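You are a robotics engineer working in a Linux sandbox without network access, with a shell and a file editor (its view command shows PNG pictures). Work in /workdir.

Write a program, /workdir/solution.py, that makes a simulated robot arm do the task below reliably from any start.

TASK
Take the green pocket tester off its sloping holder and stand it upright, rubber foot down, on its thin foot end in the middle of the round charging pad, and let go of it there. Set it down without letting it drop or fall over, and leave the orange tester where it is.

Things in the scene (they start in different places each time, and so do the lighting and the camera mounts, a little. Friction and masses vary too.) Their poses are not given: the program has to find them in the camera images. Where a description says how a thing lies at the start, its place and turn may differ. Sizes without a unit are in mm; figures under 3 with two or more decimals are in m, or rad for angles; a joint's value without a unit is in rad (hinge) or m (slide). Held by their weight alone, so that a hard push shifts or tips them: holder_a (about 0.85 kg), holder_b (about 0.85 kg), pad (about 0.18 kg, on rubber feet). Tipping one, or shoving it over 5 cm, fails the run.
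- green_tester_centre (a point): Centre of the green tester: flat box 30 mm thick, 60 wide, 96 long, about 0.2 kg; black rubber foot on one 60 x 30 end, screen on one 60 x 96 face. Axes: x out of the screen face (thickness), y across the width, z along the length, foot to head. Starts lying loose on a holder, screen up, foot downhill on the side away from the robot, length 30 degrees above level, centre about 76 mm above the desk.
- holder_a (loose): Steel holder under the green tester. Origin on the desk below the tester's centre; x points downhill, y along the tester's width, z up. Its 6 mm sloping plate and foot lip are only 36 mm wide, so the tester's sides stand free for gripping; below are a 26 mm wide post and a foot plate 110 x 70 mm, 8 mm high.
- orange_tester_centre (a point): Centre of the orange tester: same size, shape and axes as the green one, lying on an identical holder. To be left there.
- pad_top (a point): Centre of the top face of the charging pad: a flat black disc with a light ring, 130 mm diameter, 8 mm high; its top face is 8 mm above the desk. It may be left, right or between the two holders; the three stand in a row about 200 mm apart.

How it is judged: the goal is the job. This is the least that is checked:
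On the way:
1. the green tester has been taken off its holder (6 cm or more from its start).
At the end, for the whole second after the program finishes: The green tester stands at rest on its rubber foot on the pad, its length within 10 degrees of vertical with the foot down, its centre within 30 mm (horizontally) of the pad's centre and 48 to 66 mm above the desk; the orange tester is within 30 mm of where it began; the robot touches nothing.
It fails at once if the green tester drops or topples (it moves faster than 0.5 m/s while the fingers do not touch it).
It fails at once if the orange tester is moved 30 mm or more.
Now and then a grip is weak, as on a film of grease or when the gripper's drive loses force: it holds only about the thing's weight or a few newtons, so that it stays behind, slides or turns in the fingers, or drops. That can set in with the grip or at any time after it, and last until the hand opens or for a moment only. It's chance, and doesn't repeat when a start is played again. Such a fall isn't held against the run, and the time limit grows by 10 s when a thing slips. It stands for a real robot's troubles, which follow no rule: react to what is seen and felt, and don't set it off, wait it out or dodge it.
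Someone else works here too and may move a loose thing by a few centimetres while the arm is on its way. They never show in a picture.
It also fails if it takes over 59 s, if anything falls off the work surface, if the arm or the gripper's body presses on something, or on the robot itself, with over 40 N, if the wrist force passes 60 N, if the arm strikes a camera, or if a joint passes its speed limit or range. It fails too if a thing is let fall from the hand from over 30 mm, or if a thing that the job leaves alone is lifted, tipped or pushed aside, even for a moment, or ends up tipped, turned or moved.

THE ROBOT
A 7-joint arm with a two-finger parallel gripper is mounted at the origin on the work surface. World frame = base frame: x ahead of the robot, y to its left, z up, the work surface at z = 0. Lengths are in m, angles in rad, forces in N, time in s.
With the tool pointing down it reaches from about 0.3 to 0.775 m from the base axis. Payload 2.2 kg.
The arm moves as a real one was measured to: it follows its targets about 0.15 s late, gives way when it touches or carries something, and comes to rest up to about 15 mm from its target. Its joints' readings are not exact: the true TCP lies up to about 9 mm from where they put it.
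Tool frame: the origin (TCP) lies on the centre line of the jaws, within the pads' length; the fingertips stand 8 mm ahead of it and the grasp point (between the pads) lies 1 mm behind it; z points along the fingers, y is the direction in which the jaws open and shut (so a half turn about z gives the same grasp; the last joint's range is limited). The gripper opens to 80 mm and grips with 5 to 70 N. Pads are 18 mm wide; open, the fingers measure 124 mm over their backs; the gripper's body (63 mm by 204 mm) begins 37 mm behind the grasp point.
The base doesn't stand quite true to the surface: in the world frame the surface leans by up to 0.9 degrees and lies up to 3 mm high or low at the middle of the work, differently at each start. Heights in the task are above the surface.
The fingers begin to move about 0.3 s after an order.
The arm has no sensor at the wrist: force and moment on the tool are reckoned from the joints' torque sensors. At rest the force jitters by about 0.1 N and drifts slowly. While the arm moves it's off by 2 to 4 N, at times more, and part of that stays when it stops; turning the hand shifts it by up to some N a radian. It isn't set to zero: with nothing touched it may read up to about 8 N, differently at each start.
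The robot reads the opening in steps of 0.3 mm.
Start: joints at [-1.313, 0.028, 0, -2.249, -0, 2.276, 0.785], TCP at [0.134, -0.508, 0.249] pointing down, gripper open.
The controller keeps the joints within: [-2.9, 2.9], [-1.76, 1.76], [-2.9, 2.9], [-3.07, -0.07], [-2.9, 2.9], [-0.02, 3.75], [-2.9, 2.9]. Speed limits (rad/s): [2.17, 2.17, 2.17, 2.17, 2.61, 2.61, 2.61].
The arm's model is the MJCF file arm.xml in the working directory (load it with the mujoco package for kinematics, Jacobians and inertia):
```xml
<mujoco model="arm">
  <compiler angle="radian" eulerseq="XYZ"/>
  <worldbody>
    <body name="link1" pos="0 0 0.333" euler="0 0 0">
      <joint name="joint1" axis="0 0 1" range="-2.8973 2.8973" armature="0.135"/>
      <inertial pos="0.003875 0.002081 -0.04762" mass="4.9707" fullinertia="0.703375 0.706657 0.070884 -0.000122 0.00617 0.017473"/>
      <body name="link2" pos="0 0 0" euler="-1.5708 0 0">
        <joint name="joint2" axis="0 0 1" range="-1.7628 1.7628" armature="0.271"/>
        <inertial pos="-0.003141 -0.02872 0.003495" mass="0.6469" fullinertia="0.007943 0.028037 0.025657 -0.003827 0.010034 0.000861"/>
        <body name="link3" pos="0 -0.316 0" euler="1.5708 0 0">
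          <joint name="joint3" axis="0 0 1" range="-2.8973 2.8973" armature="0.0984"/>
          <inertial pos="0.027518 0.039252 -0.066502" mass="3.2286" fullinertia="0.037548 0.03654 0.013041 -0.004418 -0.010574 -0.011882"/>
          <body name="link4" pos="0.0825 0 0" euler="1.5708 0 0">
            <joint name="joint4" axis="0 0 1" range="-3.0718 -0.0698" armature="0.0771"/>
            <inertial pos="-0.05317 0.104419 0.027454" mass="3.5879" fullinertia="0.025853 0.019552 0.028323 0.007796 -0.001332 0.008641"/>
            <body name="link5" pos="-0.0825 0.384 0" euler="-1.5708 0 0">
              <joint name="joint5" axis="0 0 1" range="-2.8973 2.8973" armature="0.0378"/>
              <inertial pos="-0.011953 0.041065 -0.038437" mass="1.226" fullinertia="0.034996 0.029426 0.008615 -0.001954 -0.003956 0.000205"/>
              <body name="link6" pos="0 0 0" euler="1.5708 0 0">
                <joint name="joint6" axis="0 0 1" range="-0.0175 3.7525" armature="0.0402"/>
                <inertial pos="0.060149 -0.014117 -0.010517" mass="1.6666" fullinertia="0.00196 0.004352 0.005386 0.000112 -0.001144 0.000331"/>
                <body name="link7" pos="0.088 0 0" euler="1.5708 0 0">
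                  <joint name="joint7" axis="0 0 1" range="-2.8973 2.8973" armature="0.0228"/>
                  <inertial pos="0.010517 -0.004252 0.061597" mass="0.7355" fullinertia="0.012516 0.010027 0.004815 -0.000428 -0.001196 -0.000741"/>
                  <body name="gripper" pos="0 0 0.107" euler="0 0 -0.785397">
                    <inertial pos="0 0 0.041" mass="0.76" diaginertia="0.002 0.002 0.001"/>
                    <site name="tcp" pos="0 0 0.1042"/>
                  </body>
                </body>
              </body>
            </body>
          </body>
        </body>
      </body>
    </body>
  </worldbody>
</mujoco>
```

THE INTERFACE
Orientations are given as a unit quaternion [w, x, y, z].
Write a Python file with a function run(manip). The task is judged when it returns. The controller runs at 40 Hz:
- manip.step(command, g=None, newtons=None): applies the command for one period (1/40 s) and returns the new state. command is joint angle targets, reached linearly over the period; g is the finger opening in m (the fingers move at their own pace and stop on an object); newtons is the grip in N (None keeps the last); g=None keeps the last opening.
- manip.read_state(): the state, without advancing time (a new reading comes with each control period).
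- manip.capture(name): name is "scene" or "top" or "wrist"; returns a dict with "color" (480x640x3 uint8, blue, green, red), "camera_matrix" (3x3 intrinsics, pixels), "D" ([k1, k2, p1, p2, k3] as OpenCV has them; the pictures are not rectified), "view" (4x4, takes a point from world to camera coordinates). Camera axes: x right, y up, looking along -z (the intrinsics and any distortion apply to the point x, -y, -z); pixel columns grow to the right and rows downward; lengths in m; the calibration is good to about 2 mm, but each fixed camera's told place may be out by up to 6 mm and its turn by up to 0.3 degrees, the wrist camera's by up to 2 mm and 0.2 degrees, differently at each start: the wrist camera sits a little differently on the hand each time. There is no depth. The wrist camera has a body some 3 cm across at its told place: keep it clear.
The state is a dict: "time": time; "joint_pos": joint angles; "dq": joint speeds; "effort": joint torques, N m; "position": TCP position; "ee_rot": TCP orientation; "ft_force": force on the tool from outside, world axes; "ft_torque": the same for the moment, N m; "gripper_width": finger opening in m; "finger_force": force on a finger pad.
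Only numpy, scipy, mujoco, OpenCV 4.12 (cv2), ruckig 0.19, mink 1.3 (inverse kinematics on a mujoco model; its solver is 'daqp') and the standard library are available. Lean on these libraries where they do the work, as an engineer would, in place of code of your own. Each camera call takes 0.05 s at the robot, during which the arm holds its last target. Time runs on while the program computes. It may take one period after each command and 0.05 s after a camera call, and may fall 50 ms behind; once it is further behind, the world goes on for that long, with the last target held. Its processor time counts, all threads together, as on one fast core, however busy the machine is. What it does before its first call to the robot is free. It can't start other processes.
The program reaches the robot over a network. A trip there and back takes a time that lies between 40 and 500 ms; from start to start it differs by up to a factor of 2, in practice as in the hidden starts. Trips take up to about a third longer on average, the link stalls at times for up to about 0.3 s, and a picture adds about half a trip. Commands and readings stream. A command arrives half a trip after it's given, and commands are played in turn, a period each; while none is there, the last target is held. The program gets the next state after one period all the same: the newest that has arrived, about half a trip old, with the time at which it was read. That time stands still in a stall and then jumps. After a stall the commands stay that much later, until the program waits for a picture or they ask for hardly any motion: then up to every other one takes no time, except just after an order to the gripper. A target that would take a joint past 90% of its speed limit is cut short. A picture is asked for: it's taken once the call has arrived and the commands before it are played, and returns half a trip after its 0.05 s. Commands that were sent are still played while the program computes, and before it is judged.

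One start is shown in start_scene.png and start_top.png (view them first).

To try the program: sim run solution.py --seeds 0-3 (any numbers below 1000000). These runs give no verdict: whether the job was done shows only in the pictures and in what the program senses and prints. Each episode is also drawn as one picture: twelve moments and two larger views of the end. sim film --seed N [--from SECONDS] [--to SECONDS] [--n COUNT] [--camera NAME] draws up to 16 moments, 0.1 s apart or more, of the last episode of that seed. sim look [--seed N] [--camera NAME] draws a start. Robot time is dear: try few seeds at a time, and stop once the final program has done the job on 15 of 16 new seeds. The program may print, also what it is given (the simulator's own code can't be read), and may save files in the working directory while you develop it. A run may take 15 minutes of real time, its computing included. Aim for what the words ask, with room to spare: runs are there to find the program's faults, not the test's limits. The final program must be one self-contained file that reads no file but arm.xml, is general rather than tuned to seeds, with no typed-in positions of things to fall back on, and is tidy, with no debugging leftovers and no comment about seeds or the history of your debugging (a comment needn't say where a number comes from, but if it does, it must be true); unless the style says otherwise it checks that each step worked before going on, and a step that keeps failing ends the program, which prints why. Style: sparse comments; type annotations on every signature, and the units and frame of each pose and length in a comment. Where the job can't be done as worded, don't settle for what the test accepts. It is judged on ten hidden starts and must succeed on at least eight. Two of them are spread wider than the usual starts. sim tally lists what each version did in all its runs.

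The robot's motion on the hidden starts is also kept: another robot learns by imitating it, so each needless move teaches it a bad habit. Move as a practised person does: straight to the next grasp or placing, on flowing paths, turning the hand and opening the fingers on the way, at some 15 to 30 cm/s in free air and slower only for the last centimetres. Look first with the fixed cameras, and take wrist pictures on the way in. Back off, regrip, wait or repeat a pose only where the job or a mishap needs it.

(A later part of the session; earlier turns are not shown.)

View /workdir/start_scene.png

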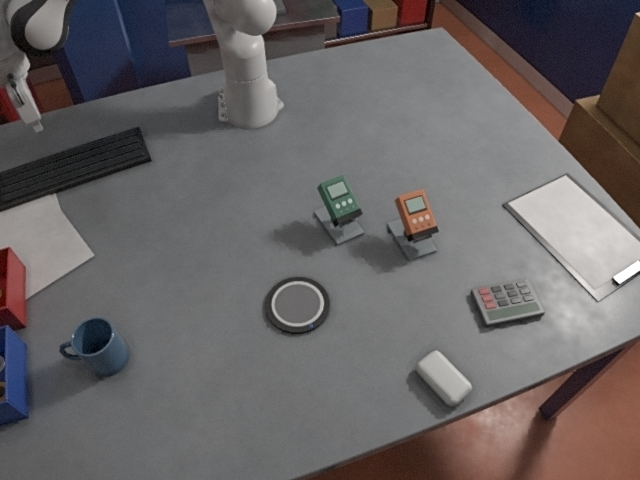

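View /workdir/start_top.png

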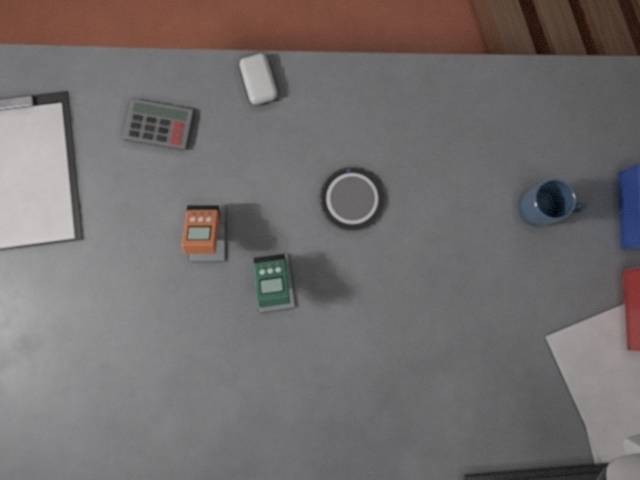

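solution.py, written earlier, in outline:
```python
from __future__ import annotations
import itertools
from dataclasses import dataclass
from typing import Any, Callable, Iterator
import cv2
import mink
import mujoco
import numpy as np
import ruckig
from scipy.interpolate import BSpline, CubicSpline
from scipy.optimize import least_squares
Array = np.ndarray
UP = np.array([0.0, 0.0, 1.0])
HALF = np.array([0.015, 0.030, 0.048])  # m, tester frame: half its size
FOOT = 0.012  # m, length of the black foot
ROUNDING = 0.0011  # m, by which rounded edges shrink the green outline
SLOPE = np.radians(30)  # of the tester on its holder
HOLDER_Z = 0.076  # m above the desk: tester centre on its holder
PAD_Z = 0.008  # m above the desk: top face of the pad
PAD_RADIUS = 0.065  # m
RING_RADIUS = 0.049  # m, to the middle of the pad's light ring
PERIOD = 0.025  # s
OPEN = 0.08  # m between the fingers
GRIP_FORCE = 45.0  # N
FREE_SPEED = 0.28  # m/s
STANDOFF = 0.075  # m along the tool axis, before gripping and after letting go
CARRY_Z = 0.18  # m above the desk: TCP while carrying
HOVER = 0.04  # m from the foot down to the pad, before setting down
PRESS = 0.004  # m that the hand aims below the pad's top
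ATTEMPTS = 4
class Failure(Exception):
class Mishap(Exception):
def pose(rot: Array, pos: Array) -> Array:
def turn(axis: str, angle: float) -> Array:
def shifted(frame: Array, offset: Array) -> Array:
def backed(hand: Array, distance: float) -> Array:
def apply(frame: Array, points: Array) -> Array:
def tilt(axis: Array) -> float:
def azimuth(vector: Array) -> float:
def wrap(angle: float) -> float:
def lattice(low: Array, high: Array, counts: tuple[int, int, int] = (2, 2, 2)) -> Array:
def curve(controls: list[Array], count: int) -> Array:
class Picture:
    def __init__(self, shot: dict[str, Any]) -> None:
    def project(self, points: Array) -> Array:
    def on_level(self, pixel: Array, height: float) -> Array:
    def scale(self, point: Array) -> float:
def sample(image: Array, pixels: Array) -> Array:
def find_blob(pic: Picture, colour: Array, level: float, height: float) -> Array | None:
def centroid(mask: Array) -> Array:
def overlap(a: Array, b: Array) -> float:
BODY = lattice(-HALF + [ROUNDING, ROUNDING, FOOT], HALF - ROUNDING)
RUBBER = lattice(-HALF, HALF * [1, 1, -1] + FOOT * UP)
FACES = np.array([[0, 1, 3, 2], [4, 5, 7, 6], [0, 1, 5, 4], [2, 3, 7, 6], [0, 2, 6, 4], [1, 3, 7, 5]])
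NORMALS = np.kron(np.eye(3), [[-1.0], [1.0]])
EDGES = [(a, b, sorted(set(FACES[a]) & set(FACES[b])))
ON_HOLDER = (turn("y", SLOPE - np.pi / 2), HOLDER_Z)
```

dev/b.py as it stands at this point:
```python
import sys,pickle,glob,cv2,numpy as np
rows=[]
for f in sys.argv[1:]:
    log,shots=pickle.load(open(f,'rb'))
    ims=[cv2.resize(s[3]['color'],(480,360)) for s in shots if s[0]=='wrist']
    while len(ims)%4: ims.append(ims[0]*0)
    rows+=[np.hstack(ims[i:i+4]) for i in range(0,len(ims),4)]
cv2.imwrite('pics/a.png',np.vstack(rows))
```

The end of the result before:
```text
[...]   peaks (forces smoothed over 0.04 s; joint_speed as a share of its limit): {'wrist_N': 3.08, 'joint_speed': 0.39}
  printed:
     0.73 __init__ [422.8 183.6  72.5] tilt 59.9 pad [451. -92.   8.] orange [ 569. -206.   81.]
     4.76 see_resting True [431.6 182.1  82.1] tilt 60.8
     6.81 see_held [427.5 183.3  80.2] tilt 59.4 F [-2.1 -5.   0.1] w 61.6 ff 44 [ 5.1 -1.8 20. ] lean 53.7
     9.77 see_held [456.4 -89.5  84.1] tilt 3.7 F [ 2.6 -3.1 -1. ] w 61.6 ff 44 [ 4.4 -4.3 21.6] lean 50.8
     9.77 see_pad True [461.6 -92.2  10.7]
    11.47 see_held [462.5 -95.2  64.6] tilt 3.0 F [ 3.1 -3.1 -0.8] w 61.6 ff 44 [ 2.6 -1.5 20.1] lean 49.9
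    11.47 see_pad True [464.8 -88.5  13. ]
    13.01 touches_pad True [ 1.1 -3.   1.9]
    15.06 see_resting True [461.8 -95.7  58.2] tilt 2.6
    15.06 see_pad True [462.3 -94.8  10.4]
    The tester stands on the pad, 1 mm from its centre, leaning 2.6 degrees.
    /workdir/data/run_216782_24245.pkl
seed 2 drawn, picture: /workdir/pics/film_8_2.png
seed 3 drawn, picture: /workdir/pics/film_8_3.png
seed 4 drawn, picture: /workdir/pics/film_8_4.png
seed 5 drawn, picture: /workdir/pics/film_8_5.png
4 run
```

```bash
cd /workdir; cat > dev/b.py <<'E'
import sys,pickle,glob,cv2,numpy as np
rows=[]
for f in sys.argv[1:]:
    log,shots=pickle.load(open(f,'rb'))
    ims=[cv2.resize(s[3]['color'],(320,240),interpolation=cv2.INTER_AREA) for s in shots[2:]]
    for im,s in zip(ims,shots[2:]): cv2.putText(im,'%.1f'%s[2]['time'],(4,16),0,.5,(0,255,255))
    while len(ims)%6: ims.append(ims[0]*0)
    rows+=[np.hstack(ims[i:i+6]) for i in range(0,len(ims),6)]
cv2.imwrite('pics/a.png',np.vstack(rows))
E
python dev/b.py data/run_216785* data/run_216798* data/run_216778* data/run_216782*
```

View /workdir/pics/a.png

View /workdir/pics/film_8_3.png

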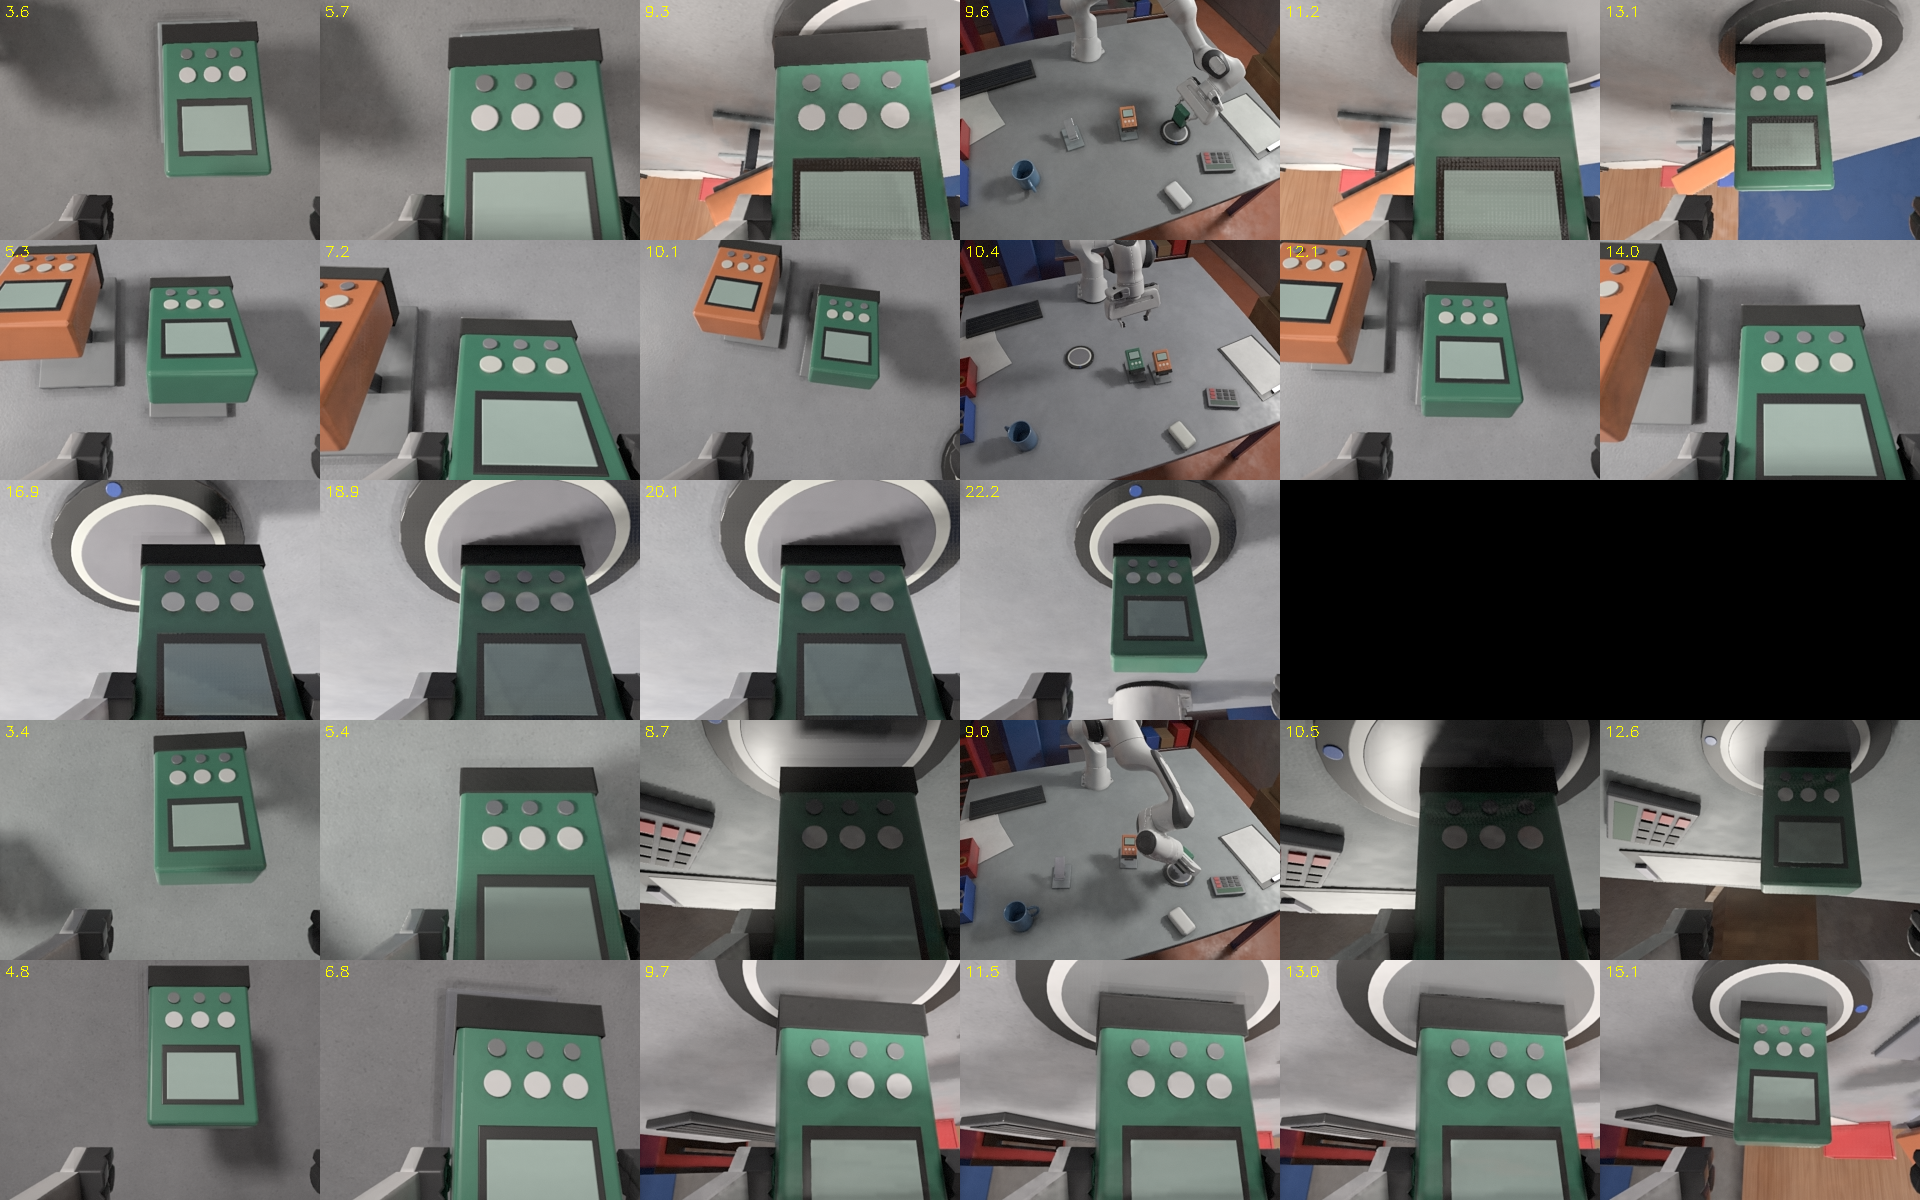

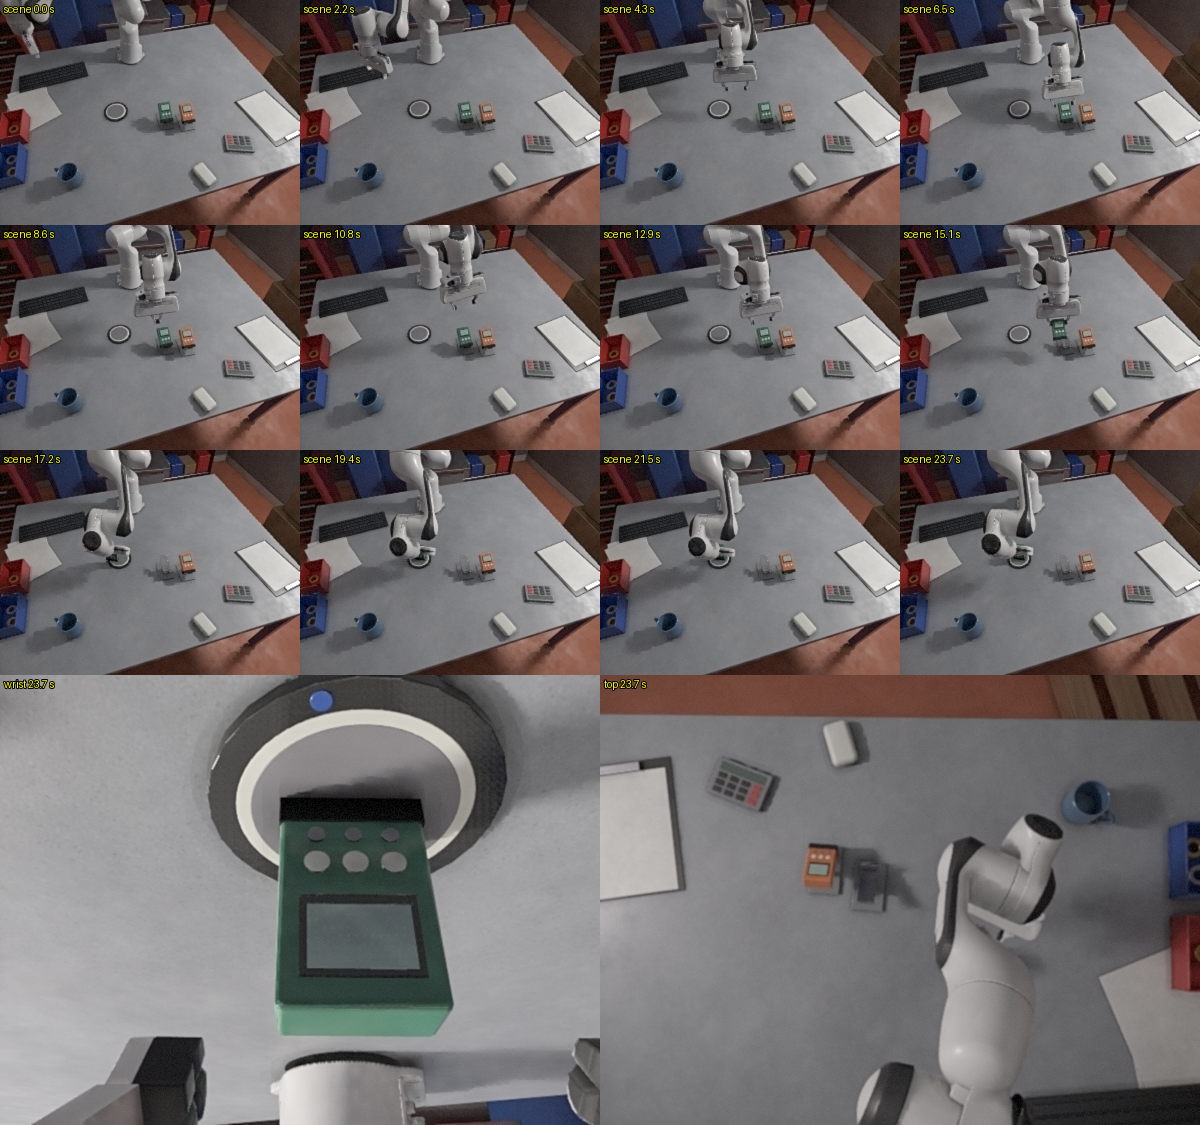

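```bash
cd /workdir; cat > dev/e.py <<'E'
import sys,pickle;sys.path.insert(0,'.')
from solution import *
from scipy.spatial.transform import Rotation
np.set_printoptions(precision=1,suppress=True,linewidth=170)
K=Kinematics()
l,sh=pickle.load(open('data/run_216166_23891.pkl','rb'));MOUNT=np.linalg.inv(K.forward(sh[3][2]['joint_pos']))@np.linalg.inv(sh[3][3]['view'])
for f in sys.argv[1:]:
    log,shots=pickle.load(open(f,'rb'));print(f)
    for n,i,s,shot in shots:
        if n!='wrist':continue
        c=log[i-1][0];H=np.linalg.inv(shot['view'])@np.linalg.inv(MOUNT);S=K.forward(s['joint_pos']);N=K.forward(log[min(i+4,len(log)-1)][3]['joint_pos']);C=K.forward(c)
        print('%.1f'%s['time'],'q',np.round(c,2).tolist(),'err deg',np.degrees(c-s['joint_pos']),'pic-state',1000*(H-S)[:3,3],'next-state',1000*(N-S)[:3,3],'cmd-state',1000*(C-S)[:3,3],'dq %.3f'%np.abs(s['dq']).max())
E
python dev/e.py data/run_216785* data/run_216798* data/run_216778* data/run_216782*
```

```text
data/run_216785_8312.pkl
3.6 q [-0.37, 0.18, 0.01, -2.34, 0.07, 2.59, 0.28] err deg [ 0.7  0.2 -0.7  0.3  1.1  0.7 -1.7] pic-state [ 0.   1.2 -0.1] next-state [-0.  -0.6  0.2] cmd-state [ 4.1 -1.8  1.2] dq 0.037
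5.7 q [-0.44, 0.37, 0.06, -2.29, 0.25, 2.73, 0.12] err deg [-0.7  0.4  0.8  0.3  1.5  1.  -1.7] pic-state [-0.1 -0.2 -0. ] next-state [-0. -0.  0.] cmd-state [ 4.4 -1.2  0. ] dq 0.004
9.3 q [0.71, 0.88, -0.12, -1.38, -0.71, 1.69, -0.03] err deg [ 0.5  0.1 -0.4  0.7 -0.5 -1.7  0.5] pic-state [-1.6 -1.3 -1.8] next-state [0.4 0.3 0.4] cmd-state [ 0.7 -1.7  7.4] dq 0.034
11.2 q [0.71, 0.96, -0.15, -1.35, -0.75, 1.72, 0.02] err deg [ 0.3  2.1 -0.6  1.9 -0.5  0.2  1.1] pic-state [0. 0. 0.] next-state [0. 0. 0.] cmd-state [ 5.8  0.8 -9.4] dq 0.002
13.1 q [0.77, 0.99, -0.12, -1.17, -0.71, 1.56, -0.03] err deg [-0.   1.  -0.1  2.2  0.9 -2.3 -1.7] pic-state [0.  0.  1.5] next-state [ 0.   0.  -0.3] cmd-state [-0.7 -0.6  2.9] dq 0.034
data/run_216798_31740.pkl
5.3 q [0.32, 0.2, -0.04, -2.7, 0.54, 3.53, 0.58] err deg [ 1.1  0.3 -0.8  0.4  1.6  1.2 -1.6] pic-state [-0.9  2.1  0. ] next-state [ 0.2 -0.8  0.1] cmd-state [ 3.4 -2.2  3.2] dq 0.031
7.2 q [0.22, 0.46, -0.0, -2.53, 0.38, 3.65, 0.67] err deg [-1.   0.4  0.7  0.2 -1.4  1.6  1.8] pic-state [-0.  -0.2 -0. ] next-state [-0. -0. -0.] cmd-state [3.5 0.7 2. ] dq 0.004
10.1 q [0.12, -0.12, -0.01, -2.56, 0.03, 2.76, 0.76] err deg [-0.9 -0.1  0.9  0.2 -0.8 -0.2  0.1] pic-state [-0.1  1.8  0.8] next-state [-0.1  0.7  0. ] cmd-state [ 1.3 -0.7  2.5] dq 0.008
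12.1 q [0.12, 0.09, -0.09, -2.59, -0.41, 3.1, 1.24] err deg [-0.2 -0.1 -0.3  0.2 -1.6  1.1  2.1] pic-state [-0.6 -0.4  0.6] next-state [1.3 0.1 1.1] cmd-state [ 4.1 -0.3  4.9] dq 0.023
14.0 q [0.22, 0.37, -0.2, -2.48, -0.42, 3.31, 1.3] err deg [ 1.   0.5 -1.2  0.4 -1.2  1.5  2.1] pic-state [-0.  0. -0.] next-state [-0.  0. -0.] cmd-state [3.9 1.5 1.4] dq 0.007
16.9 q [-0.41, 0.46, -0.0, -1.97, -0.03, 1.83, 0.82] err deg [ 0.  -0.7 -0.2  0.7  1.  -2.5 -1. ] pic-state [-3.5 -1.5 -0.5] next-state [ 1.6 -0.7  1.6] cmd-state [-0.6  2.2 11.1] dq 0.065
18.9 q [-0.41, 0.51, 0.02, -2.02, 0.02, 1.88, 0.8] err deg [-0.1 -0.1 -0.2  0.3  1.2  0.2 -1.5] pic-state [-0. -0.  0.] next-state [-0.  0.  0.] cmd-state [ 3.6 -0.1  1.5] dq 0.001
20.1 q [-0.41, 0.52, 0.02, -2.01, 0.02, 1.89, 0.8] err deg [-0.1  0.5 -0.2  0.4  1.2  0.6 -1.5] pic-state [0. 0. 0.] next-state [0. 0. 0.] cmd-state [ 3.8 -0.2 -3.1] dq 0.002
22.2 q [-0.41, 0.51, 0.02, -1.82, 0.02, 1.68, 0.8] err deg [-0.2  0.2 -0.2  0.9  1.2 -2.  -1.4] pic-state [ 0.3 -0.1 -0.1] next-state [-1.3  0.6 -4. ] cmd-state [-1.3  1.7  4.4] dq 0.003
data/run_216778_12367.pkl
3.4 q [-0.48, 0.29, 0.03, -2.23, 0.15, 2.78, 0.41] err deg [ 0.7  0.2 -0.6  0.3  1.   0.8 -1.5] pic-state [-0.2  1.5 -0.2] next-state [-0.  -0.2  0.1] cmd-state [ 3.5 -2.2  2. ] dq 0.020
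5.4 q [-0.45, 0.5, 0.01, -2.1, 0.08, 2.85, 0.44] err deg [ 1.   0.3 -1.   0.3 -0.6  0.9 -0.1] pic-state [ 0.  0. -0.] next-state [0. 0. 0.] cmd-state [ 3.5 -2.6  1.2] dq 0.002
8.7 q [0.01, 0.86, 0.13, -1.4, 0.76, 1.97, 1.75] err deg [-0.3  0.   0.2  0.9  1.  -1.7  0.9] pic-state [-2.5  0.4 -2.3] next-state [1.1 0.  1.2] cmd-state [1.7 2.9 8.9] dq 0.053
10.5 q [0.0, 0.95, 0.14, -1.34, 0.77, 1.95, 1.74] err deg [-0.7  1.3  0.7  1.9  0.9 -1.6  0.5] pic-state [0. 0. 0.] next-state [ 0. -0.  0.] cmd-state [3.3 3.5 2.1] dq 0.002
12.6 q [-0.06, 0.89, 0.11, -1.28, 0.74, 1.81, 1.76] err deg [ 0.2 -0.3 -0.4  0.5 -0.7 -1.7  1.4] pic-state [0.2 0.  0. ] next-state [ 0.1  2.9 -3.6] cmd-state [-3.1 -0.7  4.9] dq 0.003
data/run_216782_24245.pkl
4.8 q [0.43, -0.05, 0.0, -2.66, -0.06, 2.69, 1.17] err deg [ 0.2  0.2 -0.3  0.2 -1.2  0.9  1.6] pic-state [-1.  -0.5  0.8] next-state [0. 0. 0.] cmd-state [4.  1.1 1.5] dq 0.005
6.8 q [0.45, 0.18, -0.05, -2.58, -0.43, 2.82, 1.42] err deg [ 0.9  0.4 -1.1  0.2 -1.3  1.2  1.9] pic-state [ 0. -0.  0.] next-state [-0. -0. -0.] cmd-state [3.9 1.9 0.2] dq 0.003
9.7 q [0.07, 0.43, 0.02, -2.16, -0.82, 1.87, 0.33] err deg [-0.3 -0.6  0.6  0.4 -0.7 -2.3 -0.7] pic-state [-2.4 -0.3 -1. ] next-state [ 1.  -0.3  1.1] cmd-state [ 0.5 -2.5 10.5] dq 0.049
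11.5 q [0.05, 0.51, 0.02, -2.11, -0.8, 1.89, 0.28] err deg [-0.7  0.1  0.6  0.6  0.5 -0.4 -1.2] pic-state [ 0. -0.  0.] next-state [ 0. -0.  0.] cmd-state [ 2.1 -0.   1.3] dq 0.002
13.0 q [0.05, 0.52, 0.02, -2.1, -0.8, 1.9, 0.28] err deg [-0.7  0.2  0.5  0.6  0.3  0.1 -0.7] pic-state [ 0. -0.  0.] next-state [ 0. -0.  0.] cmd-state [ 3.  -0.1 -0.5] dq 0.004
15.1 q [0.11, 0.49, 0.07, -1.99, -0.72, 1.74, 0.24] err deg [ 0.1 -0.2 -0.   0.6  1.1 -1.9 -1.6] pic-state [ 0.2  0.  -0. ] next-state [-0.5 -1.9 -2.6] cmd-state [-3.   0.2  5.8] dq 0.005
```

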